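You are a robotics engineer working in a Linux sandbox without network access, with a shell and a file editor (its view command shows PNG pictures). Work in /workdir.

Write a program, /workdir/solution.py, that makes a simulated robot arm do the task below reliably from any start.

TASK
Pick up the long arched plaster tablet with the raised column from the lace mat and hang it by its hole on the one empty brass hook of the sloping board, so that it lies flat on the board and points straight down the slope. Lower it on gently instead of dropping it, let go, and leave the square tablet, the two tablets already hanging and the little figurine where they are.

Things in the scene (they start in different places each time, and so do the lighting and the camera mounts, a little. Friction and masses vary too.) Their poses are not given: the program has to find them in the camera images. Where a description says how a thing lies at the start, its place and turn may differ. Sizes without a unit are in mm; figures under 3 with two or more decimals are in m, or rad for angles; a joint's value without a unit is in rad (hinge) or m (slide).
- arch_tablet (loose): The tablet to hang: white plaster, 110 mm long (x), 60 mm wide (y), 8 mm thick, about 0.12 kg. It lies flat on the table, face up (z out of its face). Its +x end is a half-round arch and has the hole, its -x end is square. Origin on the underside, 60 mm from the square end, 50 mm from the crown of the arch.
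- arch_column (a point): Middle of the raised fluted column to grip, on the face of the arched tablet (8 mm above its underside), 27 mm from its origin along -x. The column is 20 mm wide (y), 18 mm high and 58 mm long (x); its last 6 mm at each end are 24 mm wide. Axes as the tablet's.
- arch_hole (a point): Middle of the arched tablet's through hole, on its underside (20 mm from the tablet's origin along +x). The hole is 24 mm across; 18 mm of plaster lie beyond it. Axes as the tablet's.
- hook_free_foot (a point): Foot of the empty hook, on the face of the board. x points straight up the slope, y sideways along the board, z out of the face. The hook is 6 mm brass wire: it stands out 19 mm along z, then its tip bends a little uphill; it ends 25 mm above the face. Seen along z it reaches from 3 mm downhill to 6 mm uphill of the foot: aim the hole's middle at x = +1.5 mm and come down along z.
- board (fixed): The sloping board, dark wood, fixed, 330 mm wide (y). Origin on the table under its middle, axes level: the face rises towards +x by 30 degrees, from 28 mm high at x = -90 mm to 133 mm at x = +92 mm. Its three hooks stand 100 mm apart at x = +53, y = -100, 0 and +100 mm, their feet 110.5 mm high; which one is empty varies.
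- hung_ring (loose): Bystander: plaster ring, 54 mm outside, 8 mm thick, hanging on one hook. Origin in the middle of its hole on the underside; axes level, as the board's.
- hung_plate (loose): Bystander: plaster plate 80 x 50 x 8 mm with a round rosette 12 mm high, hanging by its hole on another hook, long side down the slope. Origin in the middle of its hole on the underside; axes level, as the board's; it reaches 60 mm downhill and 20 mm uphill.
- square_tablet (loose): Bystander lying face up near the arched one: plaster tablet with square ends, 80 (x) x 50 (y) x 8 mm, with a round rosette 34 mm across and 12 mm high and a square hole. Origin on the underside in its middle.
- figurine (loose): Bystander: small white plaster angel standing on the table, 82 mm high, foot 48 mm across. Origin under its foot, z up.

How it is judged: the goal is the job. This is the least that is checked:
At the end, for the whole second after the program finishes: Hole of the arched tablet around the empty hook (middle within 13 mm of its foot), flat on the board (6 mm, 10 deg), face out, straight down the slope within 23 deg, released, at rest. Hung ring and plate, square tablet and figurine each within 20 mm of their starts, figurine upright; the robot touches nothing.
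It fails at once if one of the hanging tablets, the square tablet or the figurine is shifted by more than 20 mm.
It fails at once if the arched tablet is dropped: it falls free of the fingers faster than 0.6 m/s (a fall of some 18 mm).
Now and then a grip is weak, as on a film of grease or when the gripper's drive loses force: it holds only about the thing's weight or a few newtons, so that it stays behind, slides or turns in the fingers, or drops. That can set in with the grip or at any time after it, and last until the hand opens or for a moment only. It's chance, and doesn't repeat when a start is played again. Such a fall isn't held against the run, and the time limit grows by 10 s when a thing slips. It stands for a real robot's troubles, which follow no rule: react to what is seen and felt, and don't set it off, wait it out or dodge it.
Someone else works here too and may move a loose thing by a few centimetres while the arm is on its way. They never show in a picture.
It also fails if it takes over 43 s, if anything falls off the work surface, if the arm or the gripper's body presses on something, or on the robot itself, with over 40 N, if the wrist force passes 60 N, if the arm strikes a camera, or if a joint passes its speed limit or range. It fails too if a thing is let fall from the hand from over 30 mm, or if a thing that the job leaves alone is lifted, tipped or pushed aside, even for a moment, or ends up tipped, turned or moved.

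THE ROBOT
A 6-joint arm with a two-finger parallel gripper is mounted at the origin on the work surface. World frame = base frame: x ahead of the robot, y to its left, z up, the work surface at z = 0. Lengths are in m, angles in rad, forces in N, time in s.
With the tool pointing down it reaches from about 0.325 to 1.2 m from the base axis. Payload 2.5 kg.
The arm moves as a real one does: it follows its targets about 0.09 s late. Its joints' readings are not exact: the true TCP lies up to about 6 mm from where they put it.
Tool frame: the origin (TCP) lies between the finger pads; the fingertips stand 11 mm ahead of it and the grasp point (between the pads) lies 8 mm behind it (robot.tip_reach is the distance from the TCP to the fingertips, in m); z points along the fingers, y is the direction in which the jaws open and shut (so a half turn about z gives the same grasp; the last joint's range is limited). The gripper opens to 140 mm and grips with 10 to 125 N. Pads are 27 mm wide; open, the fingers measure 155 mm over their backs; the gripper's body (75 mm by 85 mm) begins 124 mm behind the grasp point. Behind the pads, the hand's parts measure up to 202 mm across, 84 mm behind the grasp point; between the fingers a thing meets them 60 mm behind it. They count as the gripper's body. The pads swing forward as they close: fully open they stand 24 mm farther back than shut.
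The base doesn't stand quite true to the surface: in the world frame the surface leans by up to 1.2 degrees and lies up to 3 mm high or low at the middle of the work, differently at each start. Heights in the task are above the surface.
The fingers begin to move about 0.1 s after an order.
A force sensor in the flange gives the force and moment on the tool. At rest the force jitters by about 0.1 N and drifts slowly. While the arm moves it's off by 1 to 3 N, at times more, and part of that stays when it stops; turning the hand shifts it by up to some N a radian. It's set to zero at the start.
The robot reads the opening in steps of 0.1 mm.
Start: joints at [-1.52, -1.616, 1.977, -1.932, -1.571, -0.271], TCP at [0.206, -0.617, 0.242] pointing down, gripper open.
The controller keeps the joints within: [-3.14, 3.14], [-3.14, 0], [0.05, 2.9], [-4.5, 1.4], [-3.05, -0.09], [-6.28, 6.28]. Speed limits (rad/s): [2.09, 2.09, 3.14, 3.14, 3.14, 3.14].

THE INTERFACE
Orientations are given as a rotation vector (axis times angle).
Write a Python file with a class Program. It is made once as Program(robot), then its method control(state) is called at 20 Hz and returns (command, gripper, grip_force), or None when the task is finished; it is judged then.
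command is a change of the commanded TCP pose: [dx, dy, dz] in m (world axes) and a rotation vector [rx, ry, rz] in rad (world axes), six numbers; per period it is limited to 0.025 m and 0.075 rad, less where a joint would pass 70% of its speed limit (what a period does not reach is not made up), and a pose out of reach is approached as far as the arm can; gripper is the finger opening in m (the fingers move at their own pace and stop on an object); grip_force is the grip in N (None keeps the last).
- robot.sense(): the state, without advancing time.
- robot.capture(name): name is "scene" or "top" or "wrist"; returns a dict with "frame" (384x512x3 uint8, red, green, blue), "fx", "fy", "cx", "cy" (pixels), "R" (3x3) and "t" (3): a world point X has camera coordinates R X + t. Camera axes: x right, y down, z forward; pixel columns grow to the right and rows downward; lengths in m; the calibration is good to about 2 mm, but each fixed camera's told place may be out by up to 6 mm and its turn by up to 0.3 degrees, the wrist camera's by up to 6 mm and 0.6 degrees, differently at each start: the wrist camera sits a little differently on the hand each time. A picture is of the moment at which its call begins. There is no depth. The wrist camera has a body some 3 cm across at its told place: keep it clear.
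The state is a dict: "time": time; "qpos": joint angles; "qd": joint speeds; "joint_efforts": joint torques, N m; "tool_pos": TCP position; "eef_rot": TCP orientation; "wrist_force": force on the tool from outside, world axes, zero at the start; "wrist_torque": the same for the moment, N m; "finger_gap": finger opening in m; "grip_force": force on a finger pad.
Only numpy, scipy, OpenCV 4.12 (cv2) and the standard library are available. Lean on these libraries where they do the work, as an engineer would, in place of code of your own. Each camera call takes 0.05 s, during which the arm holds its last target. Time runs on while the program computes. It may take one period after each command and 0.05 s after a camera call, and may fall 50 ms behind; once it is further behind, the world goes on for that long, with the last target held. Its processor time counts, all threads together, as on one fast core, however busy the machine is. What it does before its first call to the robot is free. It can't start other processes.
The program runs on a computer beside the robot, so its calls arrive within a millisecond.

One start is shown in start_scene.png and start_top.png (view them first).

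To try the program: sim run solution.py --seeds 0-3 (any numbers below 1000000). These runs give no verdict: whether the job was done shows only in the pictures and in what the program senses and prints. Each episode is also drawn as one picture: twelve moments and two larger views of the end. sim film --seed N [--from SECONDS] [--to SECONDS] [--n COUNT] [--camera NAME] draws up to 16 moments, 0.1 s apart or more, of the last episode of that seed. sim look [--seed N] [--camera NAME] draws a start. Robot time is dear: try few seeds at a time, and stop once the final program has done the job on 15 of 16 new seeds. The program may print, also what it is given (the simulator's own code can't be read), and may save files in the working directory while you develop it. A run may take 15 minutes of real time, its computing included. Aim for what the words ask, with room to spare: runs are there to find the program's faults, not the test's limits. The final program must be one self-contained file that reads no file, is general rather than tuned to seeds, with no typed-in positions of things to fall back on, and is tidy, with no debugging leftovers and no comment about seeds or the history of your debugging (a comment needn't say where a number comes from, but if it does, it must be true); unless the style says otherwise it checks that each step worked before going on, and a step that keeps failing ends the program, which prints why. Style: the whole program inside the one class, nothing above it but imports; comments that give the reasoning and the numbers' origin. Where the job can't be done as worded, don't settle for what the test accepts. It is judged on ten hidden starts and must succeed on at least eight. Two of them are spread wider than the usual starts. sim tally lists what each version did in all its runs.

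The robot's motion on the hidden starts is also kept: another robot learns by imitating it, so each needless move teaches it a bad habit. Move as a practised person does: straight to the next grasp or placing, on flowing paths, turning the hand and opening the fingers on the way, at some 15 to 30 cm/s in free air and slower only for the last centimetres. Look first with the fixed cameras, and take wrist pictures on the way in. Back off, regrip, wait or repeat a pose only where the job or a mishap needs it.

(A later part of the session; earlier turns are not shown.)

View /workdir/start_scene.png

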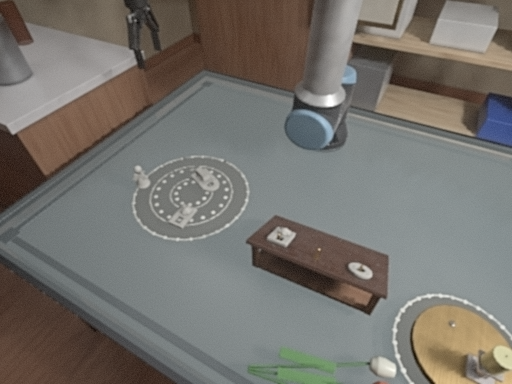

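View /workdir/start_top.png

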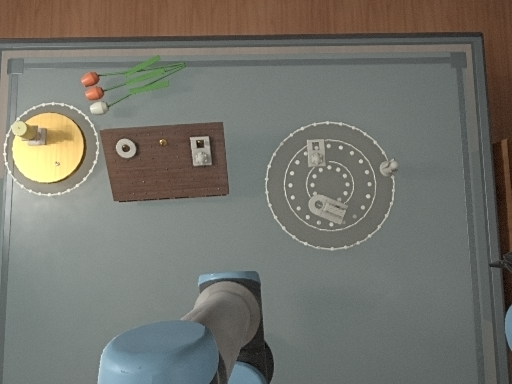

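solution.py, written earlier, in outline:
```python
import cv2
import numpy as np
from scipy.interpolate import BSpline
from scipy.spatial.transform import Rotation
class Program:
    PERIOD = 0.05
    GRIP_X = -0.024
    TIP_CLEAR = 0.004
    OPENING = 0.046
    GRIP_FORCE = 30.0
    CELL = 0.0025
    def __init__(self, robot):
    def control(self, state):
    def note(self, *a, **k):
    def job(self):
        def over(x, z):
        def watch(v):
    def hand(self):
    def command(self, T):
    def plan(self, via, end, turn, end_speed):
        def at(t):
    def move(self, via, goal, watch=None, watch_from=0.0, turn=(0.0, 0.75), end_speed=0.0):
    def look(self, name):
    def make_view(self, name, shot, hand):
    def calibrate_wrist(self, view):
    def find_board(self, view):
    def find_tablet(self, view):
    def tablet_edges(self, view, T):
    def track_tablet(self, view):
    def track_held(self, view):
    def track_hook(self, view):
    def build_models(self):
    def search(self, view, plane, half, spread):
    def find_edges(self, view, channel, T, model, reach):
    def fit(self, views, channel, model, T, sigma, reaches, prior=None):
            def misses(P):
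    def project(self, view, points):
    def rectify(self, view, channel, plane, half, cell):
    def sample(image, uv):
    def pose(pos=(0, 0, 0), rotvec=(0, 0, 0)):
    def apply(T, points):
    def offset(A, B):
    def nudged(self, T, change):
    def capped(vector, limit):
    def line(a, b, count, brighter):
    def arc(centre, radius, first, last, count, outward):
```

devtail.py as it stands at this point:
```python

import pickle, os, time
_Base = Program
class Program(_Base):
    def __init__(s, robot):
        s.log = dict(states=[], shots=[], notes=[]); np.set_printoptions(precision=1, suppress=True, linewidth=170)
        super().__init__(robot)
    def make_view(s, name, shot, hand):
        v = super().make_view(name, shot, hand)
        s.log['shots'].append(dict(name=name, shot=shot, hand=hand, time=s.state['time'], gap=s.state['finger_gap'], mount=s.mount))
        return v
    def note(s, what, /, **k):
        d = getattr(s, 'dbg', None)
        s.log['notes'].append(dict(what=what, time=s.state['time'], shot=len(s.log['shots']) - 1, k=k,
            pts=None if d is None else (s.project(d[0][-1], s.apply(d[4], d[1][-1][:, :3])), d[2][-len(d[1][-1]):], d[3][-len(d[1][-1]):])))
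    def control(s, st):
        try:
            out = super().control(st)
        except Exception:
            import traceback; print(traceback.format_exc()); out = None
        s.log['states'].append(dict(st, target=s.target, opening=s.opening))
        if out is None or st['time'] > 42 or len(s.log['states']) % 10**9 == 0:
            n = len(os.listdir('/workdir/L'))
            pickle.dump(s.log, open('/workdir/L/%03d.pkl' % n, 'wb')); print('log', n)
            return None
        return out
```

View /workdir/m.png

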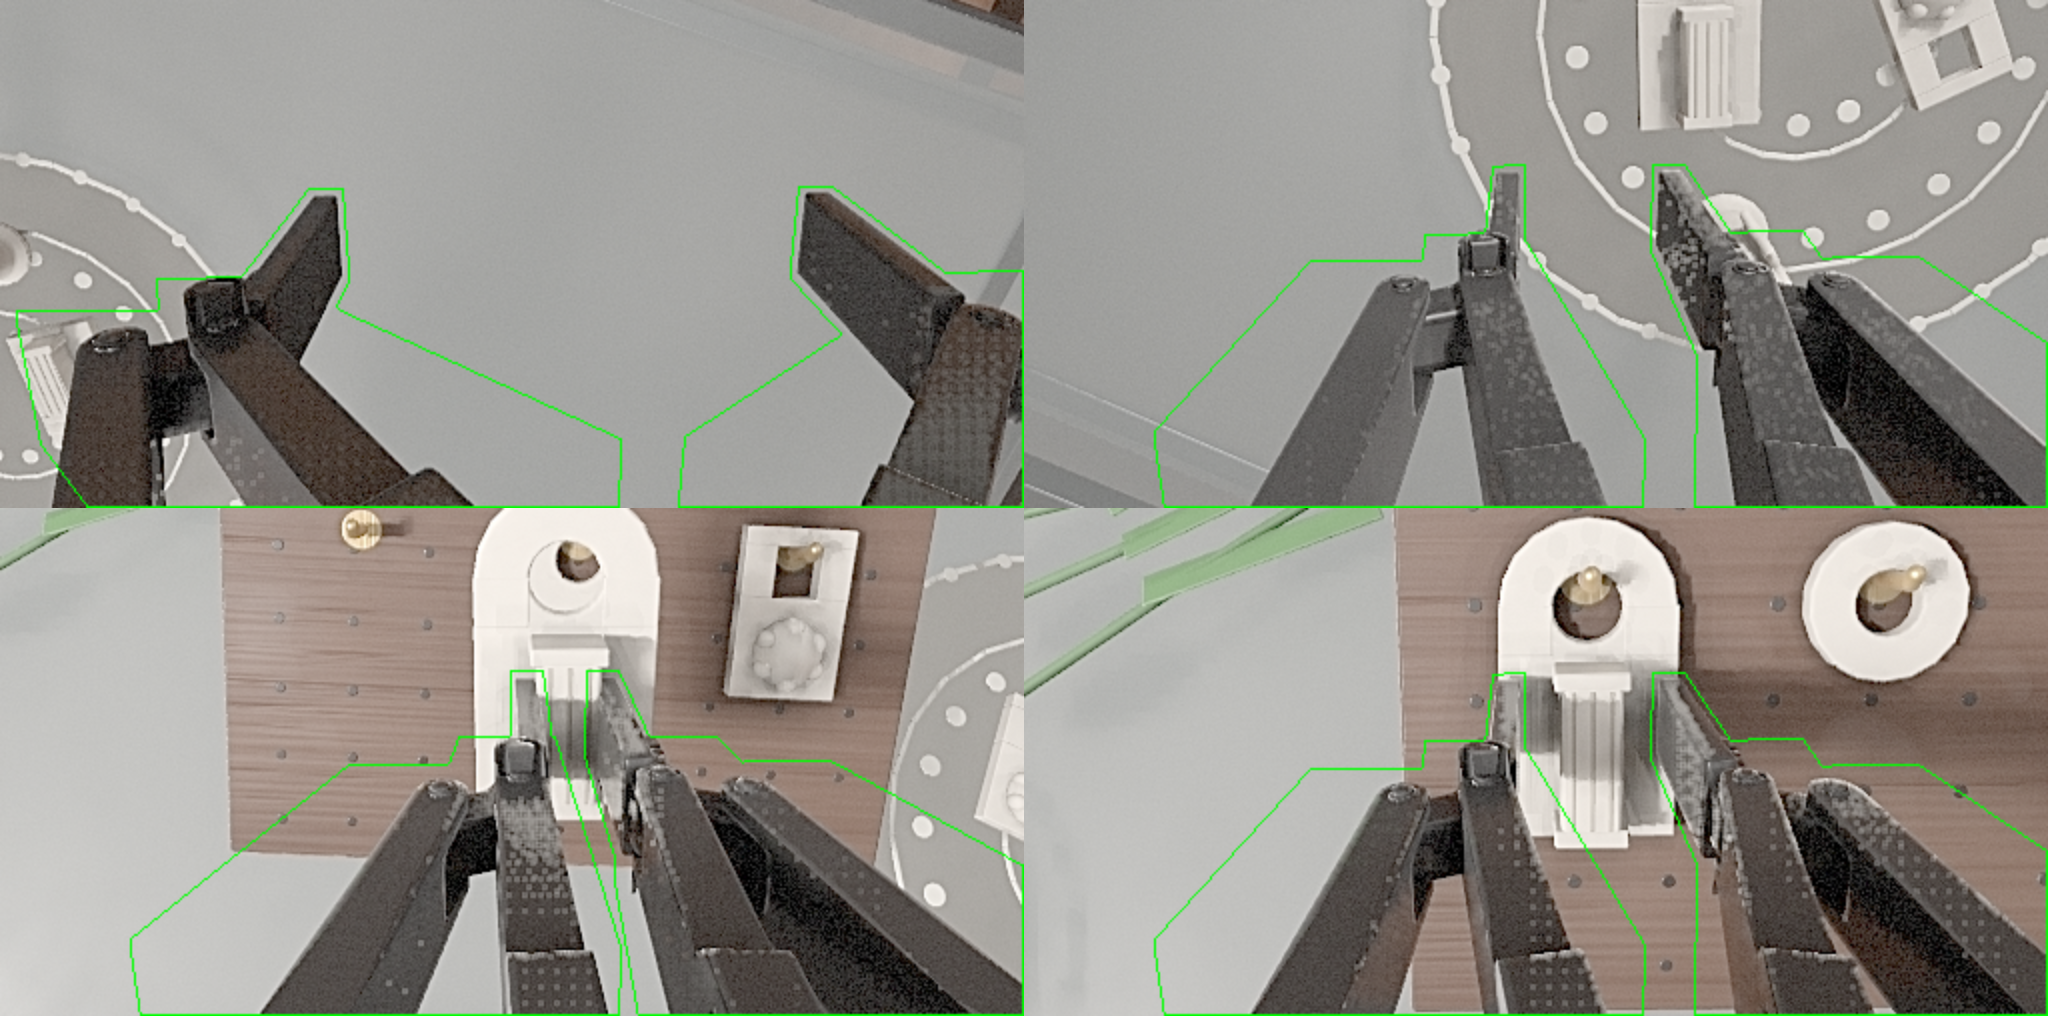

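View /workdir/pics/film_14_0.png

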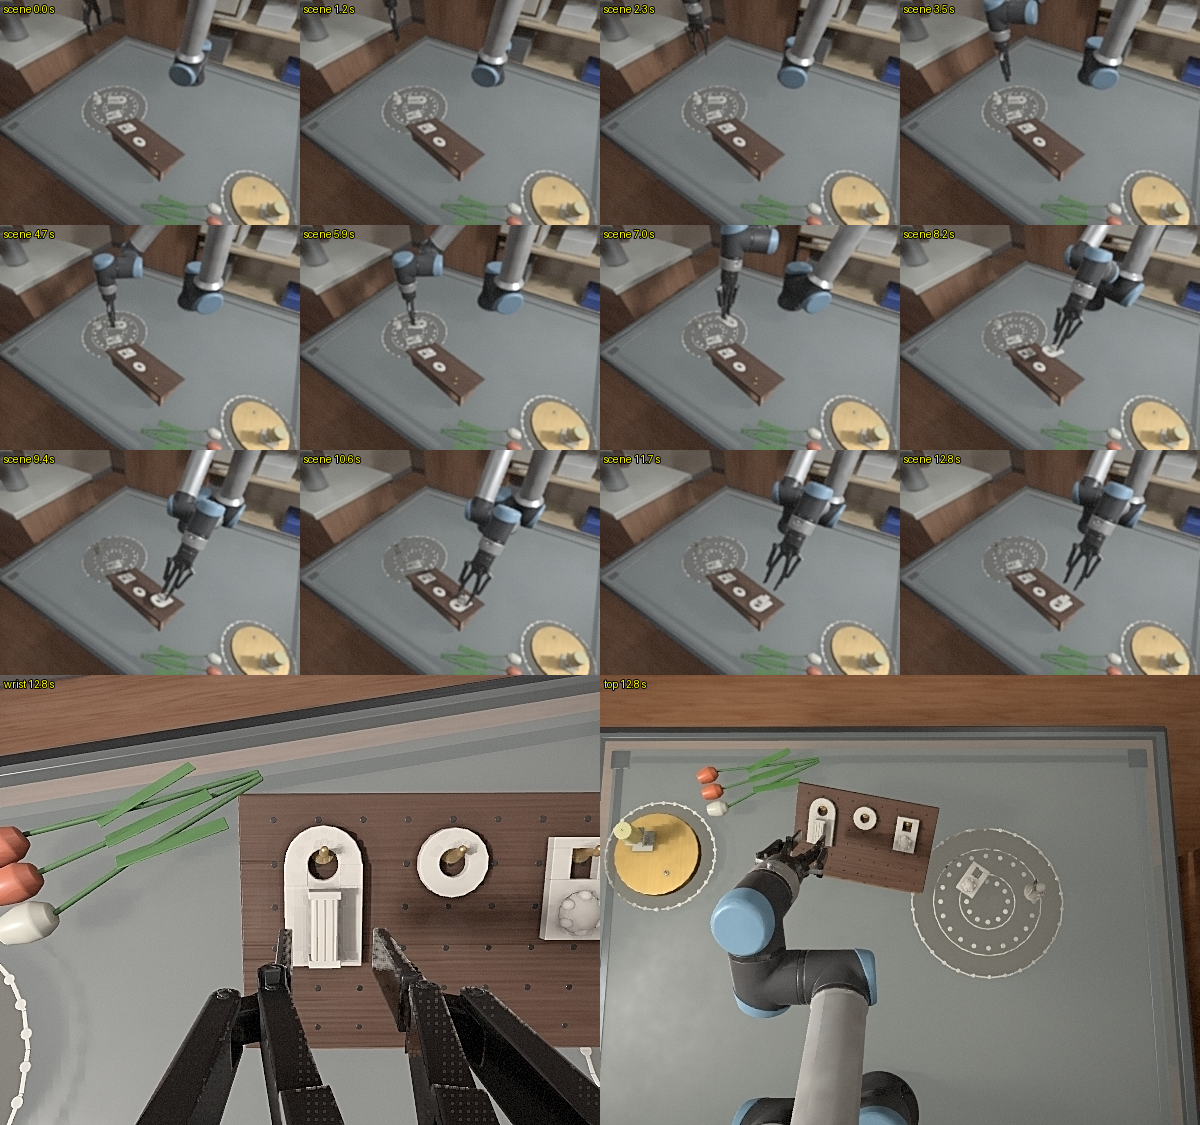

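```bash
cd /workdir; cp solution.py v0.py; cat > solution.py <<'E'
import cv2
import numpy as np
from scipy.interpolate import BSpline
from scipy.spatial.transform import Rotation


class Program:
    """Hangs the arched plaster tablet on the empty hook of the sloping board.

    The top camera finds tablet, board and empty hook. The wrist camera, first
    calibrated against the finger pads, refines them on the way in. It sees the
    held tablet and the board in one picture, so the errors of the joint readings
    cancel where it matters. The force sensor finds the face of the board.

    Poses are 4x4 matrices, lengths are in m. The steps are generators that yield
    one command per control period.
    """

    PERIOD = 0.05
    ATTEMPTS = 4

    # Tablet, from the task's description.
    THICKNESS = 0.008
    HOLE_X = 0.020
    # The column is 20 mm wide from x = -50 to -4 mm. Pads 27 mm wide at -23 mm stay
    # 5 mm off its wider end and are near the centre of mass (-16 mm, from the shape).
    GRIP_X = -0.023
    TIP_CLEARANCE = 0.003   # fingertips over the tablet's face: 15 mm of column is gripped
    OPENING = 0.044         # 12 mm beside the column, yet within the tablet's own outline
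    GRIP_FORCE = 40.0       # ample for 1.2 N of weight, and keeps the tablet from pivoting

    SPEED = 0.28            # m/s in free air
    TURN_RATE = 1.4         # rad/s; a command may turn by 0.075 rad a period, 1.5 rad/s
    ACCELERATION = 0.8      # m/s^2

    CELL = 0.0025           # grid of the tablet search: about a pixel of the top camera
    RADIUS = 29             # cells: the tablet's corners lie 67 mm from its origin

    class Stop(Exception):
        """The job cannot go on; the text says why."""

    def __init__(self, robot):
        cv2.setNumThreads(1)
        self.robot = robot
        self.build_models()
        # Hand in the tablet's frame. The camera sits on the hand's +x side, so this
        # one of the two half-turn grasps keeps the hole in plain view.
        self.grasp = self.pose((self.GRIP_X, 0, self.THICKNESS + self.TIP_CLEARANCE + robot.tip_reach), (np.pi, 0, 0))
        self.opening = self.OPENING
        self.mount = np.eye(4)
        self.forces = []
        self.steps = self.job()

    def control(self, state):
        self.state = state
        self.forces.append(np.array(state["wrist_force"]))
        try:
            return next(self.steps, None)
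        except self.Stop as reason:
            print(f"Stopped: {reason}")
            return None

    # ------------------------------------------------------------------ the job

    def job(self):
        self.home = self.target = self.hand()
        self.home_roll = self.state["qpos"][5]
        self.calibrate_wrist(self.look("wrist"))
        top = self.look("top")
        self.find_board(top)
        if not self.find_tablet([top], anywhere=False):
            yield from self.find_again()
        for _ in range(self.ATTEMPTS):
            trouble = (yield from self.pick()) or (yield from self.hang())
            if trouble:
                print(f"{self.state['time']:.1f} s: {trouble}")
            yield from self.withdraw()
            if self.is_hung():
                print(f"{self.state['time']:.1f} s: the tablet hangs on the hook")
                return
        raise self.Stop(f"the tablet is not hung after {self.ATTEMPTS} attempts")

    def pick(self):
        """Goes to the column and grips it. Returns what went wrong, or None."""
        def goal():
            return self.tablet @ self.grasp

        misses = 0

        def watch(view, left):
            nonlocal misses
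            misses = 0 if self.track_tablet(view) else misses + 1
            if misses >= 2 and left < 0.12:
                return "the tablet is not where it was seen"

        def guard(left):
            if left < 0.1 and self.push() > 10:
                return "the fingers met something on the way down"

        # A long way ends in 10 cm straight down, clear of the figurine (82 mm);
        # a regrip on the spot needs only to clear the column.
        start, end = self.target, goal()
        away = self.offset(end, start)
        height = min(0.17, 0.025 + 2.5 * np.linalg.norm(away[:2]) + 0.1 * np.linalg.norm(away[3:]))
        gate = self.apply(end, (0, 0, -height))
        via = [gate, self.apply(end, (0, 0, -0.2 * height))]
        lead = max(0.0, gate[2] - start[2, 3])
        if lead > 0:
            via.insert(0, self.apply(start, (0, 0, -lead)))
        trouble = yield from self.move(via, goal, turn_after=0.6 * lead, turn_until=0.6 * height,
                                       watch=watch, watch_between=(0.025, 0.3), guard=guard)
        if trouble:
            return trouble

        self.opening = 0.0
        for _ in range(16):
            gap = self.state["finger_gap"]
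            yield self.command(self.target)
            if gap < 0.03 and abs(gap - self.state["finger_gap"]) < 0.0005:
                break
        if not self.holding():
            return "the fingers did not close on the column"
        if self.state["grip_force"] < 0.3 * self.GRIP_FORCE:
            return "the grip feels weak"
        self.held = np.linalg.inv(self.grasp)
        self.held_doubt = self.doubt(0.002, 0.001, 0.001, 0.005, 0.01, 0.005)
        return None

    def hang(self):
        """Carries the tablet over the hook and sets it on the board. Returns what went wrong, or None."""
        def over(x, z):
            """Hand pose that puts the hole x uphill of the hook's foot and z over the face."""
            return self.hook @ self.pose((x - self.HOLE_X, 0, z)) @ np.linalg.inv(self.held)

        misses, sightings = 0, 0

        def watch(view, left):
            nonlocal misses, sightings
            misses = 0 if self.track_held(view) else misses + 1
            sightings += left < 0.3 and self.track_hook(view)
            if left < 0.06 and not sightings:
                raise self.Stop("the wrist camera cannot make out the board")

        def guard(left):
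            if not self.holding():
                return "the tablet slipped out of the fingers"
            if left < 0.06 and self.push() > (4 if left < 0.015 else 8):
                return "touch"

        # Straight up past the figurine, across with the tablet some 4 cm over the
        # board's top edge (133 mm), then down the hook at +1.5 mm. Once past its bent
        # tip, the tablet eases downhill to 2 mm short of where the hole's rim rests
        # on the wire (12 - 3 = 9 mm), so that it hardly slides when let go.
        start = self.target
        gate = over(0.0015, 0.12)[:3, 3]
        lead = max(0.06, gate[2] - start[2, 3])
        via = [self.apply(start, (0, 0, -0.2 * lead)), self.apply(start, (0, 0, -lead)), gate]
        via += [over(x, z)[:3, 3] for x, z in ((0.0015, 0.03), (0.0015, 0.013), (-0.007, 0.005))]
        result = yield from self.move(via, lambda: over(-0.007, -0.006), turn_after=0.55 * lead, turn_until=0.085,
                                      watch=watch, watch_between=(0.015, np.inf), guard=guard, creep=0.008)
        if result is None:
            raise self.Stop("the board was not felt where it was seen")
        if result != "touch":
            return result
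        # The arm trails its target: taking the lead back keeps the press light.
        yield self.command(self.hand())
        self.tablet = self.hand() @ self.held
        return None

    def withdraw(self):
        """Opens the fingers, draws them clear and looks where the tablet is."""
        self.opening = self.OPENING
        for _ in range(10):
            yield self.command(self.target)
            if self.state["finger_gap"] > self.OPENING - 0.008:
                break
        above = self.offset(self.tablet @ self.grasp, self.target)
        if np.linalg.norm(above[:3]) < 0.04:
            clear = self.target @ self.pose((0, 0, -0.06 - above[2]))
            yield from self.move([], lambda: clear, gentle=False)
        if not self.track_tablet(self.look("wrist")):
            yield from self.find_again()

    def find_again(self):
        """Searches for a lost tablet: from here, from higher up, then with the arm out of the way."""
        high = self.target.copy()
        high[2, 3] = 0.32
        for lookout in (None, high, self.home):
            if lookout is not None:
                yield from self.move([], lambda: lookout, gentle=False)
            for _ in range(4):  # lets a fallen tablet come to rest
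                yield self.command(self.target)
            if self.find_tablet([self.look("wrist")], anywhere=True) or self.find_tablet([self.look("top")], anywhere=True):
                return
        raise self.Stop("the arched tablet cannot be found")

    def is_hung(self):
        """Hole round the wire (9 mm of play), flat on the face and straight down the slope."""
        d = self.offset(self.hook, self.tablet @ self.pose((self.HOLE_X, 0, 0)))
        return np.hypot(d[0], d[1]) < 0.012 and abs(d[2]) < 0.006 and np.hypot(d[3], d[4]) < 0.12 and abs(d[5]) < 0.15

    # ------------------------------------------------------------------ arm and gripper

    def hand(self):
        return self.pose(self.state["tool_pos"], self.state["eef_rot"])

    def holding(self):
        """The soft pads read about 18.5 mm on the column's shaft; its ends are 4 mm wider."""
        return 0.014 < self.state["finger_gap"] < 0.027

    def push(self):
        """Force against the fingertips. The sensor's zero wanders as the hand turns,
        so it is taken against the readings of a moment ago."""
        zero = np.median(self.forces[-10:-3] or self.forces, axis=0)
        return (zero - self.forces[-1]) @ self.target[:3, 2]

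    def command(self, T):
        """One period towards T, within the controller's limits so that the target stays known."""
        change = self.change(self.target, T)
        change = np.r_[self.capped(change[:3], 0.0245), self.capped(change[3:], 0.074)]
        self.target = self.changed(self.target, change)
        return change, self.opening, self.GRIP_FORCE

    def move(self, via, goal, watch=None, watch_between=(0, 0), guard=None, **shape):
        """Follows a rounded path past the points via to goal(), which may change on the way.

        watch(view, left) gets a wrist picture four times a second while the length
        left lies in watch_between; guard(left) is asked every period. Either ends
        the move by returning a reason, which is handed back.
        """
        end = goal()
        at, duration = self.plan(via, end, **shape)
        shift, clock, pace, since, due = np.zeros(6), 0.0, 1.0, np.inf, False
        while True:
            _, left, spin = at(clock)
            pictured = due
            reason = (guard and guard(left)) or (pictured and watch(self.look("wrist"), left))
            if reason:
                return reason
            # A picture holds the arm for a period: the steps before and after it each
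            # make up half. During a fast turn they could not, so none is taken then.
            since = 1 if pictured else since + 1
            due = since >= 4 and watch_between[0] < left < watch_between[1] and spin < 1.0
            dt = self.PERIOD * (1 + 0.5 * pictured + 0.5 * due)
            # The rest of the path is shifted after the goal, and slowed while it is far off.
            miss = self.change(end, goal()) - shift
            shift += np.r_[self.capped(0.35 * miss[:3], 0.12 * dt), self.capped(0.35 * miss[3:], 0.6 * dt)]
            off = np.linalg.norm(miss[:3]) + 0.05 * np.linalg.norm(miss[3:])
            pace += 0.5 * (np.clip(1.5 - off / (0.15 * left + 0.002), 0, 1) - pace)
            clock += pace * dt
            yield self.command(self.changed(at(clock)[0], shift))
            if clock >= duration:
                return None

    def plan(self, via, end, turn_after=0.0, turn_until=0.0, creep=0.0, gentle=True):
        """Returns at(time) -> (pose, length left, rate of turn) and the duration.

        The hand turns from turn_after past the start to turn_until before the end.
        A gentle move slows over its last centimetres; the last creep is done at 8 mm/s.
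        """
        start = self.target
        points = np.array([start[:3, 3], *via, end[:3, 3]])
        degree = min(2, len(points) - 1)
        knots = np.r_[[0] * degree, np.linspace(0, 1, len(points) - degree + 1), [1] * degree]
        path = BSpline(knots, points, degree)(np.linspace(0, 1, 400))
        steps = np.diff(path, axis=0)
        ds = np.maximum(np.linalg.norm(steps, axis=1), 1e-7)
        s = np.r_[0, np.cumsum(ds)]
        left = s[-1] - s

        # The turn is a twist about the fingers and a tilt. A large twist goes the way
        # that leaves the last joint within half a turn of its start, far from its stops.
        q = Rotation.from_matrix(start[:3, :3].T @ end[:3, :3]).as_quat(canonical=True)
        twist = 2 * np.arctan2(q[2], q[3])
        if abs(twist) > np.pi / 2:
            sweep = np.arctan2(end[1, 3], end[0, 3]) - np.arctan2(start[1, 3], start[0, 3])
            twist -= 2 * np.pi * np.round((self.state["qpos"][5] + sweep + twist - self.home_roll) / (2 * np.pi))
        tilt = self.change(start @ self.pose(rotvec=(0, 0, twist)), end)[3:]
        first, last = min(turn_after, 0.4 * s[-1]), max(s[-1] - turn_until, 0.6 * s[-1])
        ramp = np.clip(np.minimum(s - first, last - s) / (0.12 * (last - first)), 0, 1)
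        share = np.cumsum(ramp * np.r_[0, ds])
        share /= share[-1]
        angle = np.hypot(twist, np.linalg.norm(tilt)) * np.diff(share)

        bend = np.linalg.norm(np.diff(steps / ds[:, None], axis=0), axis=1) / ds[1:]
        speed = np.minimum(self.TURN_RATE * ds / (angle + 1e-9), np.sqrt(1.5 * self.ACCELERATION / np.r_[bend + 1e-9, 1e-9]))
        speed = np.r_[0, np.minimum(speed, self.SPEED)]
        if gentle:
            speed = np.minimum(speed, (0.008 if creep else 0.025) + 3 * np.maximum(left - creep, 0))
        speed[-1] = 0
        # v^2 may change by 2 a ds at most, forwards and backwards.
        room = 2 * self.ACCELERATION * s
        square = room + np.minimum.accumulate(speed ** 2 - room)
        square = np.minimum.accumulate((square + room)[::-1])[::-1] - room
        speed = np.sqrt(np.maximum(square, 1e-10))
        times = np.r_[0, np.cumsum(2 * ds / (speed[1:] + speed[:-1]))]

        def at(t):
            f = np.interp(t, times, share)
            T = self.pose(rotvec=f * tilt) @ start @ self.pose(rotvec=(0, 0, f * twist))
            T[:3, 3] = [np.interp(t, times, axis) for axis in path.T]
            return T, np.interp(t, times, left), np.interp(t, times[1:], angle / np.diff(times))
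        return at, times[-1]

    # ------------------------------------------------------------------ finding things

    def look(self, name):
        """A picture as a grey and a redness image, with its projection and a mask of what is hidden."""
        now = self.robot.sense()
        shot = self.robot.capture(name)
        hand = self.pose(now["tool_pos"], now["eef_rot"])
        P = np.array([[shot["fx"], 0, shot["cx"]], [0, shot["fy"], shot["cy"]], [0, 0, 1]]) @ np.c_[shot["R"], shot["t"]]
        if name == "wrist":
            P = P @ hand @ self.mount @ np.linalg.inv(hand)
        r, g, b = cv2.split(cv2.GaussianBlur(shot["frame"].astype(np.float32), (0, 0), 0.8))
        view = dict(P=P, eye=-np.linalg.solve(P[:, :3], P[:, 3]), hand=hand, hidden=np.zeros_like(r),
                    grey=(r + g + b) / 3, red=200 * (r - g) / (r + g + 20),
                    wood=((r > 1.08 * g) & (g - b < r - g)).astype(np.float32))
        if name == "wrist":
            view = self.hiding(view, hand, self.finger_hulls(now["finger_gap"]))
        return view

    def calibrate_wrist(self, view):
        """The camera's told place is up to 6 mm out. The wide open pads show by how much."""
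        view = dict(view, hidden=0 * view["hidden"])
        T, _, match = self.fit(view, "grey", self.pads, view["hand"], self.doubt(*[0.004] * 3, *[0.006] * 3), (14, 8, 4, 2, 2))
        if match < 0.6:
            raise self.Stop("the wrist camera cannot make out the finger pads")
        self.mount = np.linalg.inv(view["hand"]) @ T

    def find_board(self, view):
        """Finds a board-sized patch of red-brown wood, fits its rim and picks the bare hook."""
        plane, cell, radius = self.pose((0.65, 0, 0.08)), 0.006, 38
        wood, centre = self.rectify(view, "wood", plane, (0.55, 0.85), cell)
        x, y = np.meshgrid(*[np.arange(-radius, radius + 1) * cell] * 2)
        found = []
        for a in np.radians(np.arange(-72, 73, 4)):  # the face must be turned towards the arm
            # Seen aslant from the top camera, the 182 mm of slope cover about 204 mm at half height.
            out = np.maximum(abs(x * np.cos(a) + y * np.sin(a)) - 0.102, abs(y * np.cos(a) - x * np.sin(a)) - 0.165)
            inside, around = out < 0, (out >= 0) & (out < 0.025)
            template = (inside / inside.sum() - around / around.sum()).astype(np.float32)
            _, score, _, at = cv2.minMaxLoc(cv2.matchTemplate(wood, template, cv2.TM_CCORR))
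            found.append((score, plane @ self.pose((*((at - centre + radius) * cell), -plane[2, 3]), (0, 0, a))))
        board, _, match = self.fit(view, "red", self.moved(self.rim, self.face), max(found, key=lambda c: c[0])[1],
                                   self.doubt(0.03, 0.03, 0.002, 0.004, 0.004, 0.2), (14, 8, 5, 3, 2))
        if match < 0.45:
            raise self.Stop("the board cannot be found")
        # Ring and plate both put plaster 20 mm round their holes; the empty hook has wood there.
        hooks = [board @ self.face @ self.pose((0, y, 0)) for y in (-0.1, 0, 0.1)]
        ring = self.arc((-0.006, 0, self.THICKNESS), 0.02, 0, 6.02, 24, 1)[:, :3]
        bare = [self.sample(view["wood"], self.project(view, self.apply(T, ring))[None]).mean() for T in hooks]
        if max(bare) < 0.5:
            raise self.Stop("no hook is empty")
        self.hook = hooks[np.argmax(bare)]
        self.hook_doubt = self.doubt(0.008, 0.008, 0.006, 0.012, 0.012, 0.015)
        self.hook_rim = self.moved(self.rim, np.linalg.inv(self.hook) @ board @ self.face)

    def find_tablet(self, views, anywhere):
        """Searches the table in front of the arm and, if it may be anywhere, the board too."""
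        found = []
        for view in views:
            table_view = self.hiding(view, self.hook, [self.hook_rim[:, :3]])
            searches = [(table_view, self.pose((0.6, 0, 0)), (0.3, 0.6))]
            if anywhere:
                searches.append((view, self.hook @ self.pose((-0.06, self.hook_rim[:, 1].mean(), 0)), (0.1, 0.165)))
            for v, plane, half in searches:
                for score, T in self.search(v, plane, half, np.pi)[:4]:
                    T, doubt, match = self.fit_tablet(v, T, self.doubt(0.01, 0.01, 0.004, 0.01, 0.01, 0.2), (4, 2, 2))
                    found.append((score + match, match, T))
        _, match, T = max(found, key=lambda c: c[0])
        if match < 0.65:
            return False
        self.tablet, self.tablet_doubt = T, self.doubt(0, 0, 0.006, 0.012, 0.012, 0)
        return True

    def track_tablet(self, view):
        """Follows the lying tablet. It may be pushed some centimetres at any time, so place
        and turn are searched afresh; only height and lean carry over from earlier pictures."""
        _, T = self.search(view, self.tablet, (0.06, 0.06), 0.75)[0]
        doubt = self.tablet_doubt + self.doubt(0.01, 0.01, 0.0007, 0.002, 0.002, 0.1)
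        T, doubt, match = self.fit_tablet(view, T, doubt, (5, 3, 2))
        if match < 0.6:
            return False
        self.tablet, self.tablet_doubt = T, doubt
        return True

    def track_held(self, view):
        """Follows the tablet in the fingers. It can slide along the pads and pivot between them."""
        hand = view["hand"]
        T, doubt, match = self.fit_tablet(view, hand @ self.held, self.held_doubt + self.doubt(*[0.0003] * 3, *[0.002] * 3), (4, 2, 2))
        if match < 0.8:
            loose = self.doubt(0.008, 0.001, 0.008, 0.02, 0.2, 0.02)
            pivot = self.pose((self.GRIP_X, 0, 0.018))
            tries = [self.fit_tablet(view, hand @ self.held @ pivot @ self.pose(rotvec=(0, a, 0)) @ np.linalg.inv(pivot),
                                     loose, (12, 6, 3, 2)) for a in (0, 0.3, -0.3)]
            best = max(tries, key=lambda c: c[2])
            if best[2] > match + 0.1:
                T, doubt, match = best
        if match < 0.5:
            return False
        self.held, self.held_doubt = np.linalg.inv(hand) @ T, doubt
        return True

    def track_hook(self, view):
        """Refines the hook's pose from the rim of the board."""
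        view = self.hiding(view, view["hand"] @ self.held, [self.outline[:, :3]])
        doubt = self.hook_doubt + self.doubt(*[0.0007] * 3, *[0.002] * 3)  # the joint errors change with the pose
        T, doubt, match = self.fit(view, "red", self.hook_rim, self.hook, doubt, (12, 6, 3, 2))
        if match < 0.5:
            return False
        self.hook, self.hook_doubt = T, doubt
        return True

    # ------------------------------------------------------------------ models

    def build_models(self):
        """Edge models. A row is a point, the direction of the edge and that of its brighter side."""
        z = self.THICKNESS
        self.outline = np.vstack(
            [self.line((-0.057, k * 0.03, z), (0.018, k * 0.03, z), 22, (0, -k, 0)) for k in (-1, 1)]
            + [self.line((-0.06, k * 0.015, z), (-0.06, k * 0.027, z), 6, (1, 0, 0)) for k in (-1, 1)]
            + [self.arc((self.HOLE_X, 0, z), 0.030, -1.55, 1.55, 30, -1),
               self.arc((self.HOLE_X, 0, z), 0.012, 0, 6.04, 26, 1)])

        # The outline's gradient directions, drawn on the search grid every 6 degrees.
        self.templates = []
        for a in np.linspace(-np.pi, np.pi, 60, endpoint=False):
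            edges = self.moved(self.outline, self.pose(rotvec=(0, 0, a)))
            cell, part = np.divmod(edges[:, :2] / self.CELL + self.RADIUS, 1)
            template = np.zeros((2 * self.RADIUS + 1, 2 * self.RADIUS + 1, 2), np.float32)
            for corner in np.ndindex(2, 2):
                col, row = (cell + corner).astype(int).T
                np.add.at(template, (row, col), edges[:, 6:8] * abs(1 - part - corner).prod(1, keepdims=True))
            self.templates.append((a, template / len(edges)))

        # The middle hook's foot in the board's frame, and the rim of the face in that foot's frame.
        self.face = self.pose((0.053, 0, 0.1105), (0, -np.pi / 6, 0))
        low, high = (np.array([-0.090, 0.092]) - 0.053) / np.cos(np.pi / 6)
        self.rim = np.vstack(
            [self.line((x, -0.16, 0), (x, 0.16, 0), 35, (k, 0, 0)) for x, k in ((low, 1), (high, -1))]
            + [self.line((low + 0.005, k * 0.165, 0), (high - 0.005, k * 0.165, 0), 25, (0, -k, 0)) for k in (-1, 1)])

        # Outline of the wide open pads in the tool frame. In wrist pictures they measure 26 by 6.5 mm.
        x, z, pads = 0.013, self.robot.tip_reach - 0.024, []
        for k in (-1, 1):
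            pads += [self.line((-0.011, k * 0.07, z), (0.011, k * 0.07, z), 14, (0, -k, 0)),
                     self.line((x, k * 0.0715, z), (x, k * 0.075, z), 6, (0, 0, 1)),
                     self.line((x, k * 0.0765, z - 0.003), (x, k * 0.0765, z - 0.04), 14, (0, k, 0)),
                     self.line((-x, k * 0.07, z - 0.003), (-x, k * 0.07, z - 0.03), 14, (-1, 0, 0))]
        self.pads = np.vstack(pads)

    def finger_hulls(self, gap):
        """Pad, inner and outer link of each finger in the tool frame, sized to cover them in wrist pictures.
        Each is spanned by two sections: half width in x, from y, to y, at z."""
        y, tip = gap / 2, self.robot.tip_reach - 0.024 * (gap / 0.14) ** 2
        parts = (((0.013, y, y + 0.0065, tip), (0.013, y, y + 0.0065, tip - 0.066)),
                 ((0.018, y, y + 0.012, tip - 0.066), (0.02, 0.005, 0.035, -0.13)),
                 ((0.014, y + 0.01, y + 0.04, tip - 0.074), (0.014, 0.04, 0.07, -0.12)))
        return [[(a * x, k * y, z) for x, *ys, z in part for a in (-1, 1) for y in ys] for part in parts for k in (-1, 1)]

    @staticmethod
    def line(a, b, count, brighter):
        along = np.subtract(b, a) / np.linalg.norm(np.subtract(b, a))
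        return np.hstack([np.linspace(a, b, count), np.tile([*along, *brighter], (count, 1))])

    @staticmethod
    def arc(centre, radius, first, last, count, outward):
        a = np.linspace(first, last, count)
        out = np.c_[np.cos(a), np.sin(a), 0 * a]
        return np.hstack([centre + radius * out, np.cross((0, 0, 1), out), outward * out])

    def moved(self, model, T):
        return np.hstack([self.apply(T, model[:, :3]), model[:, 3:6] @ T[:3, :3].T, model[:, 6:] @ T[:3, :3].T])

    # ------------------------------------------------------------------ matching models to pictures

    def search(self, view, plane, half, spread):
        """Tablet poses in a patch of a plane, turned by up to spread, as (score, pose), best first."""
        patch = plane @ self.pose((0, 0, self.THICKNESS)), np.add(half, self.RADIUS * self.CELL), self.CELL
        image, centre = self.rectify(view, "grey", *patch)
        slope = np.dstack([cv2.Sobel(image, -1, 1, 0), cv2.Sobel(image, -1, 0, 1)]) / 8
        # Any slope above the noise counts alike, so a tablet in shadow scores as well as a lit one.
        slope /= np.sqrt((slope * slope).sum(2, keepdims=True) + 2.5 ** 2)
        slope[self.rectify(view, "hidden", *patch)[0] > 0.5] = 0
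        found = []
        for a, template in self.templates:
            if abs(a) <= spread:
                _, score, _, at = cv2.minMaxLoc(cv2.matchTemplate(slope, template, cv2.TM_CCORR))
                found.append((score, plane @ self.pose((*((at - centre + self.RADIUS) * self.CELL), 0), (0, 0, a))))
        return sorted(found, key=lambda c: -c[0])

    def fit_tablet(self, view, T, doubt, reaches):
        """Where a side wall faces the camera, the tablet's silhouette is that wall's lower edge."""
        model = self.outline.copy()
        eye = self.apply(np.linalg.inv(T), view["eye"])
        model[((eye - model[:, :3]) * model[:, 6:]).sum(1) < 0, 2] = 0
        return self.fit(view, "grey", model, T, doubt, reaches)

    def fit(self, view, channel, model, prior, doubt, reaches):
        """Pulls an edge model onto the picture's edges, looking reaches pixels to either side in turn.

        doubt is the covariance of the prior pose, in its own frame. Returns the pose,
        its covariance and the share of the visible points that lie within a pixel of an edge.
        """
        T, stiffness = prior, np.linalg.inv(doubt)
        for reach in reaches:
            normal, place, strength, seen = self.find_edges(view, channel, self.moved(model, T), reach)

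            def misses(pose):
                return (self.project(view, self.apply(pose, model[:, :3])) * normal).sum(1) - place

            r = misses(T)
            J = np.array([misses(T @ self.pose(d[:3], d[3:])) - r for d in 1e-5 * np.eye(6)]).T / 1e-5
            x, strain = np.zeros(6), self.offset(prior, T)
            for _ in range(4):  # Cauchy weights shed the edges of lace and shadows
                weighted = J.T * (strength / (1 + ((r + J @ x) / (0.3 * reach)) ** 2))
                doubt = np.linalg.inv(weighted @ J + stiffness)
                x = -doubt @ (weighted @ r + stiffness @ strain)
            T = T @ self.pose(x[:3], x[3:])
        fitting = (abs(r + J @ x) < 1) & (strength > 0)
        return T, doubt, fitting.sum() / max(seen.sum(), 0.5 * len(model))  # a glimpse proves nothing

    def find_edges(self, view, channel, edges, reach):
        """For each model point: the image normal, the edge's place along it, its weight, and whether it is visible."""
        uv = self.project(view, edges[:, :3])
        along = self.project(view, edges[:, :3] + 1e-3 * edges[:, 3:6]) - uv
        along /= np.linalg.norm(along, axis=1, keepdims=True) + 1e-9
        normal = along[:, ::-1] * (1, -1)
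        brighter = self.project(view, edges[:, :3] + 1e-3 * edges[:, 6:]) - uv
        normal *= np.sign((brighter * normal).sum(1, keepdims=True))
        d = np.arange(-reach - 1, reach + 1.1, 0.5)
        profile = sum(self.sample(view[channel], (uv + k * along)[:, None] + d[:, None] * normal[:, None]) for k in (-1, 0, 1)) / 3
        rise = profile[:, 2:] - profile[:, :-2]
        mid, d = rise[:, 1:-1], d[2:-2]
        peak = (mid >= rise[:, :-2]) & (mid >= rise[:, 2:]) & (mid > 1.5)
        i, k = np.arange(len(uv)), (peak * np.sqrt(abs(mid)) * np.exp(-0.5 * (d / reach) ** 2)).argmax(1)
        a, b, c = rise[i, k], rise[i, k + 1], rise[i, k + 2]
        shift = d[k] + 0.25 * (a - c) / np.minimum(a - 2 * b + c, -1e-6)  # vertex of a parabola
        seen = ((uv > 4) & (uv < np.array(view["grey"].shape[::-1]) - 5)).all(1)
        seen &= self.sample(view["hidden"], uv[None])[0] < 0.5
        found = seen & peak[i, k]
        return normal, (uv * normal).sum(1) + np.where(found, shift, 0), found * b / (abs(b) + 3), seen

    def hiding(self, view, T, hulls):
        """The view with these convex bodies, given in frame T, masked with 3 pixels to spare."""
        mask = np.zeros_like(view["hidden"])
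        for hull in hulls:
            uv = self.project(view, self.apply(T, hull)).clip(-5000, 5000).round().astype(np.int32)
            cv2.fillConvexPoly(mask, cv2.convexHull(uv), 1)
        return dict(view, hidden=np.maximum(view["hidden"], cv2.dilate(mask, np.ones((7, 7)))))

    def project(self, view, points):
        c = self.apply(view["P"], points)
        return c[:, :2] / np.maximum(c[:, 2:], 1e-3)

    @staticmethod
    def rectify(view, channel, plane, half, cell):
        """A patch of a plane seen square on, and the pixel of the plane's origin."""
        centre = np.round(np.array(half) / cell).astype(int)
        grid = np.array([[cell, 0, -centre[0] * cell], [0, cell, -centre[1] * cell], [0, 0, 0], [0, 0, 1]])
        return cv2.warpPerspective(view[channel], view["P"] @ plane @ grid, tuple(2 * centre + 1),
                                   flags=cv2.INTER_LINEAR | cv2.WARP_INVERSE_MAP, borderMode=cv2.BORDER_REPLICATE), centre

    @staticmethod
    def sample(image, uv):
        return cv2.remap(image, uv.astype(np.float32), None, cv2.INTER_LINEAR, borderMode=cv2.BORDER_REPLICATE)

    # ------------------------------------------------------------------ poses

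    @staticmethod
    def pose(pos=(0, 0, 0), rotvec=(0, 0, 0)):
        T = np.eye(4)
        T[:3, :3], T[:3, 3] = cv2.Rodrigues(np.array(rotvec, float))[0], pos
        return T

    @staticmethod
    def apply(T, points):
        return np.asarray(points) @ T[:3, :3].T + T[:3, 3]

    @staticmethod
    def offset(A, B):
        """B as a shift and a rotation vector in A's frame."""
        D = np.linalg.inv(A) @ B
        return np.r_[D[:3, 3], Rotation.from_matrix(D[:3, :3]).as_rotvec()]

    @staticmethod
    def change(A, B):
        """Shift and rotation vector, in world axes, that take A to B."""
        return np.r_[B[:3, 3] - A[:3, 3], Rotation.from_matrix(B[:3, :3] @ A[:3, :3].T).as_rotvec()]

    def changed(self, T, change):
        out = self.pose(rotvec=change[3:]) @ T
        out[:3, 3] = T[:3, 3] + change[:3]
        return out

    @staticmethod
    def doubt(*sigmas):
        """Covariance of a pose from its standard deviations along and about x, y and z."""
        return np.diag(np.square(sigmas))

    @staticmethod
    def capped(vector, limit):
        return vector * min(1, limit / max(np.linalg.norm(vector), 1e-12))
E
cat > devtail.py <<'E'

import pickle, os, time
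_Base = Program
class _Spy:
    def __init__(s, r, p): s.r, s.p, s.tip_reach = r, p, r.tip_reach
    def sense(s): s.now = s.r.sense(); return s.now
    def capture(s, n):
        shot = s.r.capture(n)
        s.p.log['shots'].append(dict(name=n, shot=shot, now=s.now, time=s.now['time'], mount=s.p.mount)); return shot
class Program(_Base):
    def __init__(s, robot):
        s.log = dict(states=[], shots=[], notes=[]); np.set_printoptions(precision=1, suppress=True, linewidth=170)
        super().__init__(_Spy(robot, s)); s.fits = []
    def fit(s, view, ch, model, *a):
        o = super().fit(view, ch, model, *a); s.fits.append((view, ch, model, o)); return o
    def note(s, what, /, T=None, **k):
        pts = None
        if s.fits:
            f = max(s.fits, key=lambda f: f[3][2]); k['q'] = f[3][2]; k['n'] = len(s.fits)
            e = s.moved(f[2], f[3][0]); n, pl, w, seen = s.find_edges(f[0], f[1], e, 2); uv = s.project(f[0], e[:, :3])
            pts = (uv[seen], ((uv * n).sum(1) - pl)[seen], w[seen])
        s.fits = []
        s.log['notes'].append(dict(what=what, time=s.state['time'], shot=len(s.log['shots']) - 1, k=k, pts=pts))
    def calibrate_wrist(s, v): super().calibrate_wrist(v); s.note('mount', m=s.offset(np.eye(4), s.mount))
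    def find_board(s, v): super().find_board(v); s.h0 = s.hook; s.note('board', b=s.offset(np.eye(4), s.hook))
    def find_tablet(s, *a, **k):
        o = super().find_tablet(*a, **k)
        if o: s.t0 = s.tablet
        s.note('find', ok=o, t=s.offset(np.eye(4), s.t0)); return o
    def track_tablet(s, v):
        o = super().track_tablet(v); s.note('track', ok=o, d=s.offset(s.t0, s.tablet)); return o
    def track_held(s, v):
        o = super().track_held(v); s.note('held', ok=o, d=s.offset(np.linalg.inv(s.grasp), s.held)); return o
    def track_hook(s, v):
        o = super().track_hook(v); s.note('hook', ok=o, d=s.offset(s.h0, s.hook)); return o
    def hang(s):
        s.note('grip', gap=s.state['finger_gap']*1000, g=s.state['grip_force'], push=s.push())
        o = yield from super().hang()
        s.note('hang', h=s.offset(s.hook, s.hand() @ s.held @ s.pose((.02, 0, 0)))); return o
    def is_hung(s):
        s.note('end', h=s.offset(s.hook, s.tablet @ s.pose((.02, 0, 0)))); return super().is_hung()
    def tamper(s, out): return out
    def control(s, st):
        try:
            out = super().control(st)
        except Exception:
            import traceback; print(traceback.format_exc()); out = None
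        s.log['states'].append(dict(st, target=s.target, opening=s.opening))
        if out is None or st['time'] > 42:
            n = len(os.listdir('/workdir/L'))
            while True:
                try: f = open('/workdir/L/%03d.pkl' % n, 'xb'); break
                except FileExistsError: n += 1
            pickle.dump(s.log, f); f.close(); print('log', n)
            for k in s.log['notes']:
                if k['what'] in ('grip', 'hang', 'end'): print('%.2f' % k['time'], k['what'], *['%s=%s' % (a, b * 1000 if isinstance(b, np.ndarray) else round(b, 1)) for a, b in k['k'].items()])
            return None
        return s.tamper(out)
E
cat > t5.py <<'E'
import pickle,glob,time,numpy as np
from solution import Program
np.set_printoptions(precision=1,suppress=True,linewidth=170)
class Rb:
    tip_reach=.011
    def sense(s): return s.now
    def capture(s,n): return s.shots[n]
r=Rb()
for f in sorted(glob.glob('d/s*.pkl')):
    d=pickle.load(open(f,'rb')); r.now=d['st']; r.shots=d; s=Program(r)
    s.calibrate_wrist(s.look('wrist')); v=s.look('top'); s.find_board(v); ok=s.find_tablet([v],False)
    tv=s.hiding(v,s.hook,[s.hook_rim[:,:3]]); D=s.doubt(0.01, 0.01, 0.004, 0.01, 0.01, 0.2)
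    o=s.search(tv,s.pose((.6,0,0)),(.3,.6),4)[0]
    tv2=s.hiding(tv,s.tablet,[s.outline[:,:3]]); o2=s.search(tv2,s.pose((.6,0,0)),(.3,.6),4)[0]
    print(ok,s.hook[:3,3]*1000,s.tablet[:3,3]*1000,'%.2f %.2f | false %.2f %.2f'%(o[0],s.fit_tablet(tv,o[1],D,(4,2,2))[2],o2[0],s.fit_tablet(tv2,o2[1],D,(4,2,2))[2]),o2[1][:2,3]*1000)
L=pickle.load(open('L/001.pkl','rb')); s=Program(r)
for i,sh in enumerate(L['shots']):
    o=s.offset(np.eye(4),sh['hand']); r.now=dict(tool_pos=o[:3],eef_rot=o[3:],finger_gap=sh['gap']); r.shots={sh['name']:sh['shot']}
    t=time.process_time(); v=s.look(sh['name']); m=''
    if i==0: s.calibrate_wrist(v)
    elif i==1: s.find_board(v); s.find_tablet([v],False); t0=s.tablet; h0=s.hook
    elif i<8: m=s.track_tablet(v),s.offset(t0,s.tablet)*1000
    elif i<20:
        if i==8: s.held=np.linalg.inv(s.grasp); s.held_doubt=s.doubt(0.002, 0.001, 0.001, 0.005, 0.01, 0.005)
        m=s.track_held(v),s.offset(np.linalg.inv(s.grasp),s.held)*1000,i>11 and s.track_hook(v),s.offset(h0,s.hook)*1000
        s.tablet=v['hand']@s.held
    else: m=s.track_tablet(v),s.offset(s.hook,s.tablet@s.pose((.02,0,0)))*1000
    print(i,'%.0f ms'%(1000*(time.process_time()-t)),*m)
E
python3 t5.py
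```

```text
True [610.2 165.4 108.8] [ 433.4 -298.6   -1.5] 0.83 0.96 | false 0.62 0.46 [885.  102.5]
True [715.8 123.6 110.6] [ 450.4 -286.6   -0.6] 0.95 1.00 | false 0.71 0.49 [ 555. -230.]
True [668.5 152.1 109.9] [ 478.2 -150.4   -1.5] 0.90 0.96 | false 0.66 0.46 [ 560.  -272.5]
True [574.4  56.5 109. ] [ 623.7 -185.3   -1.3] 0.96 1.00 | false 0.59 0.47 [ 430. -245.]
True [576.6 113.  108.4] [ 511.1 -324.4   -1.5] 0.82 0.88 | false 0.62 0.46 [ 600.  -227.5]
True [603.6  26.1 109.6] [ 490.8 -305.7   -1.3] 0.93 1.00 | false 0.57 0.58 [885.  257.5]
True [665.7 -63.1 110.4] [ 430.5 -110.3   -0.7] 0.96 1.00 | false 0.61 0.63 [892.5 262.5]
True [686.2 184.9 110.9] [ 512.4 -371.1   -1.9] 0.91 0.99 | false 0.56 0.48 [ 595. -210.]
True [564.2 252.1 109.3] [ 470.3 -131.5   -1.2] 0.94 0.96 | false 0.56 0.40 [ 565. -230.]
True [568.6 129.5 109.3] [ 597.6 -191.3   -1.7] 0.94 0.92 | false 0.67 0.45 [ 425.  -237.5]
True [642.9 202.  109.8] [ 535.3 -339.3   -2.4] 0.90 0.97 | false 0.54 0.50 [ 442.5 -180. ]
True [483.6 123.8 108.1] [ 450.3 -232.5   -1. ] 0.95 0.99 | false 0.74 0.44 [ 590. -285.]
0 9 ms
1 578 ms
2 24 ms True [ 1.1  5.9 -6.9  0.4  3.8 -9.8]
3 24 ms True [  1.1   6.8  -5.8  -0.    6.6 -12.2]
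4 25 ms True [  1.3   7.1  -5.2  -4.9   7.4 -12. ]
5 27 ms True [  1.3   7.   -4.9  -7.3   7.5 -11.5]
6 25 ms True [ 1.3  7.  -4.5 -9.2  7.4 -9. ]
7 26 ms True [  1.3   7.   -4.5 -10.4   6.5  -6.6]
8 5 ms True [ 2.4 -0.3  1.  -1.   3.6 -1.3] False [-0.  0.  0.  0.  0.  0.]
9 5 ms True [ 2.5 -0.3  1.3 -1.8  6.4 -2. ] False [-0.  0.  0.  0.  0.  0.]
10 6 ms True [ 2.5 -0.4  1.4 -2.8  8.7 -2.9] False [-0.  0.  0.  0.  0.  0.]
11 5 ms True [ 2.5 -0.3  1.5 -3.7 10.8 -3.1] False [-0.  0.  0.  0.  0.  0.]
12 18 ms True [ 2.2 -0.   1.9 -8.2 37.8 -0.6] True [-7.1 -5.7  0.5  6.7  2.9 -6.9]
13 9 ms True [  2.2  -0.1   1.9 -13.4  40.4  -1. ] True [-7.3 -6.4  0.6  9.2  2.2 -7.3]
14 8 ms True [  2.2  -0.1   1.9 -17.2  40.5  -1. ] True [-7.2 -6.8  0.7  9.8  1.9 -6.9]
15 8 ms True [  2.2  -0.2   1.9 -19.7  40.9  -1.1] True [-7.2 -6.8  0.7  9.9  1.7 -6.9]
16 8 ms True [  2.2  -0.2   1.8 -21.8  39.5  -1.3] True [-7.1 -6.9  0.7 10.1  1.5 -7. ]
17 8 ms True [  2.2  -0.2   1.8 -23.2  38.3  -1.4] True [-7.1 -6.9  0.8 10.3  1.4 -7.1]
18 8 ms True [  2.2  -0.2   1.8 -24.4  36.2  -1.9] True [-7.1 -7.   0.8 10.4  1.2 -7.2]
19 9 ms True [  1.8  -0.2   1.7 -25.8  38.5  -2. ] True [-7.1 -6.9  0.8 10.6  1.  -6.9]
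20 27 ms True [ -9.   -0.1   5.8 -23.3 -34.1  10.1]
21 29 ms True [ -9.1  -0.    5.  -23.7 -31.1  11.2]
22 30 ms True [ -9.2   0.1   4.8 -23.6 -29.4  10.2]
23 28 ms True [ -9.2   0.2   4.7 -22.9 -28.   10.8]
```

```bash
cd /workdir; python3 - <<'E'
s=open('solution.py').read()
a=s.index('    def track_held'); b=s.index('    def track_hook')
s=s[:a]+'''    def track_held(self, view):
        """Follows the tablet in the fingers. The pads fix its sideways place, roll and turn,
        but it can slide along them and pivot between them."""
        was = view["hand"] @ self.held
        T, _, match = self.fit_tablet(view, was, self.doubt(0.001, 0.0005, 0.0003, 1e-4, 1e-4, 0.002), (4, 2, 2))
        pivot = self.pose((self.GRIP_X, 0, 0.018))
        loose = self.doubt(0.008, 0.001, 0.008, 0.005, 0.2, 0.01)
        tries = [self.fit_tablet(view, was @ pivot @ self.pose(rotvec=(0, a, 0)) @ np.linalg.inv(pivot), loose, (12, 6, 3, 2))
                 for a in (0, 0.3, -0.3)]
        slipped, _, slipped_match = max(tries, key=lambda c: c[2])
        # Seen square on, the pitch reads up to 0.06 rad out: only a clear change is believed.
        d = self.offset(T, slipped)
        if slipped_match >= max(match, 0.7) and (abs(d[4]) > 0.09 or np.linalg.norm(d[:3]) > 0.003):
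            T, match = slipped, slipped_match
        if match < 0.5:
            return False
        self.held = np.linalg.inv(view["hand"]) @ T
        return True

'''+s[b:]
s=s.replace("        self.held_doubt = self.doubt(0.002, 0.001, 0.001, 0.005, 0.01, 0.005)\n","")
s=s.replace("""        self.tablet = self.hand() @ self.held
""","""        self.tablet = self.hook @ self.pose((-0.009 - self.HOLE_X, 0, 0))
        self.tablet_doubt = self.doubt(0, 0, 0.006, 0.012, 0.012, 0)
""")
open('solution.py','w').write(s)
E
cat solution.py devtail.py > dev.py; sim run dev.py --seeds 0-3
```

```text
seed 0: ran (10.01 s, 0.51 s of it while the program computed)
  peaks (forces smoothed over 0.04 s; joint_speed as a share of its limit): {'wrist_N': 18.4, 'joint_speed': 0.65}
  printed:
    8.7 s: the tablet hangs on the hook
    log 3
    4.56 grip gap=18.0 g=40.5 push=2.3
    7.91 hang h=[-1.5  0.1  9.6 -0.2 -2.5 -0.4]
    8.66 end h=[-9.5  0.   4.8 -1.4  0.2  5.5]
seed 1: ran (10.98 s, 0.48 s of it while the program computed)
  peaks (forces smoothed over 0.04 s; joint_speed as a share of its limit): {'wrist_N': 42.02, 'joint_speed': 0.56}
  printed:
    9.6 s: the tablet hangs on the hook
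    log 4
    3.98 grip gap=18.1 g=49.2 push=12.5
    8.88 hang h=[-6.3  0.   1.8  0.  -0.3  0. ]
    9.63 end h=[-8.1 -0.1  1.3 -2.1  0.7  3.9]
seed 2: stopped at 5.37 s: the force at the wrist passed 60 N (5.37 s, 0.45 s of it while the program computed)
  peaks (forces smoothed over 0.04 s; joint_speed as a share of its limit): {'wrist_N': 62.67, 'joint_speed': 0.34}; upsets: ['arch_tablet was moved 19 mm at 2.4 s']
  printed:
    3.7 s: the fingers met something on the way down
seed 3: ran (9.59 s, 0.49 s of it while the program computed)
  peaks (forces smoothed over 0.04 s; joint_speed as a share of its limit): {'wrist_N': 12.16, 'joint_speed': 0.54}; upsets: ['arch_tablet was moved 25 mm at 2.3 s']
  printed:
    8.2 s: the tablet hangs on the hook
    log 2
    4.44 grip gap=18.0 g=40.2 push=4.2
    7.49 hang h=[-5.5 -0.1  3.3 -0.2 -0.4  0.2]
    8.24 end h=[-8.9  0.5  0.4 -1.7 -0.3  3.6]
seed 0 drawn, picture: /workdir/pics/film_18_0.png
seed 1 drawn, picture: /workdir/pics/film_18_1.png
seed 2 drawn, picture: /workdir/pics/film_18_2.png
seed 3 drawn, picture: /workdir/pics/film_18_3.png
4 run
```

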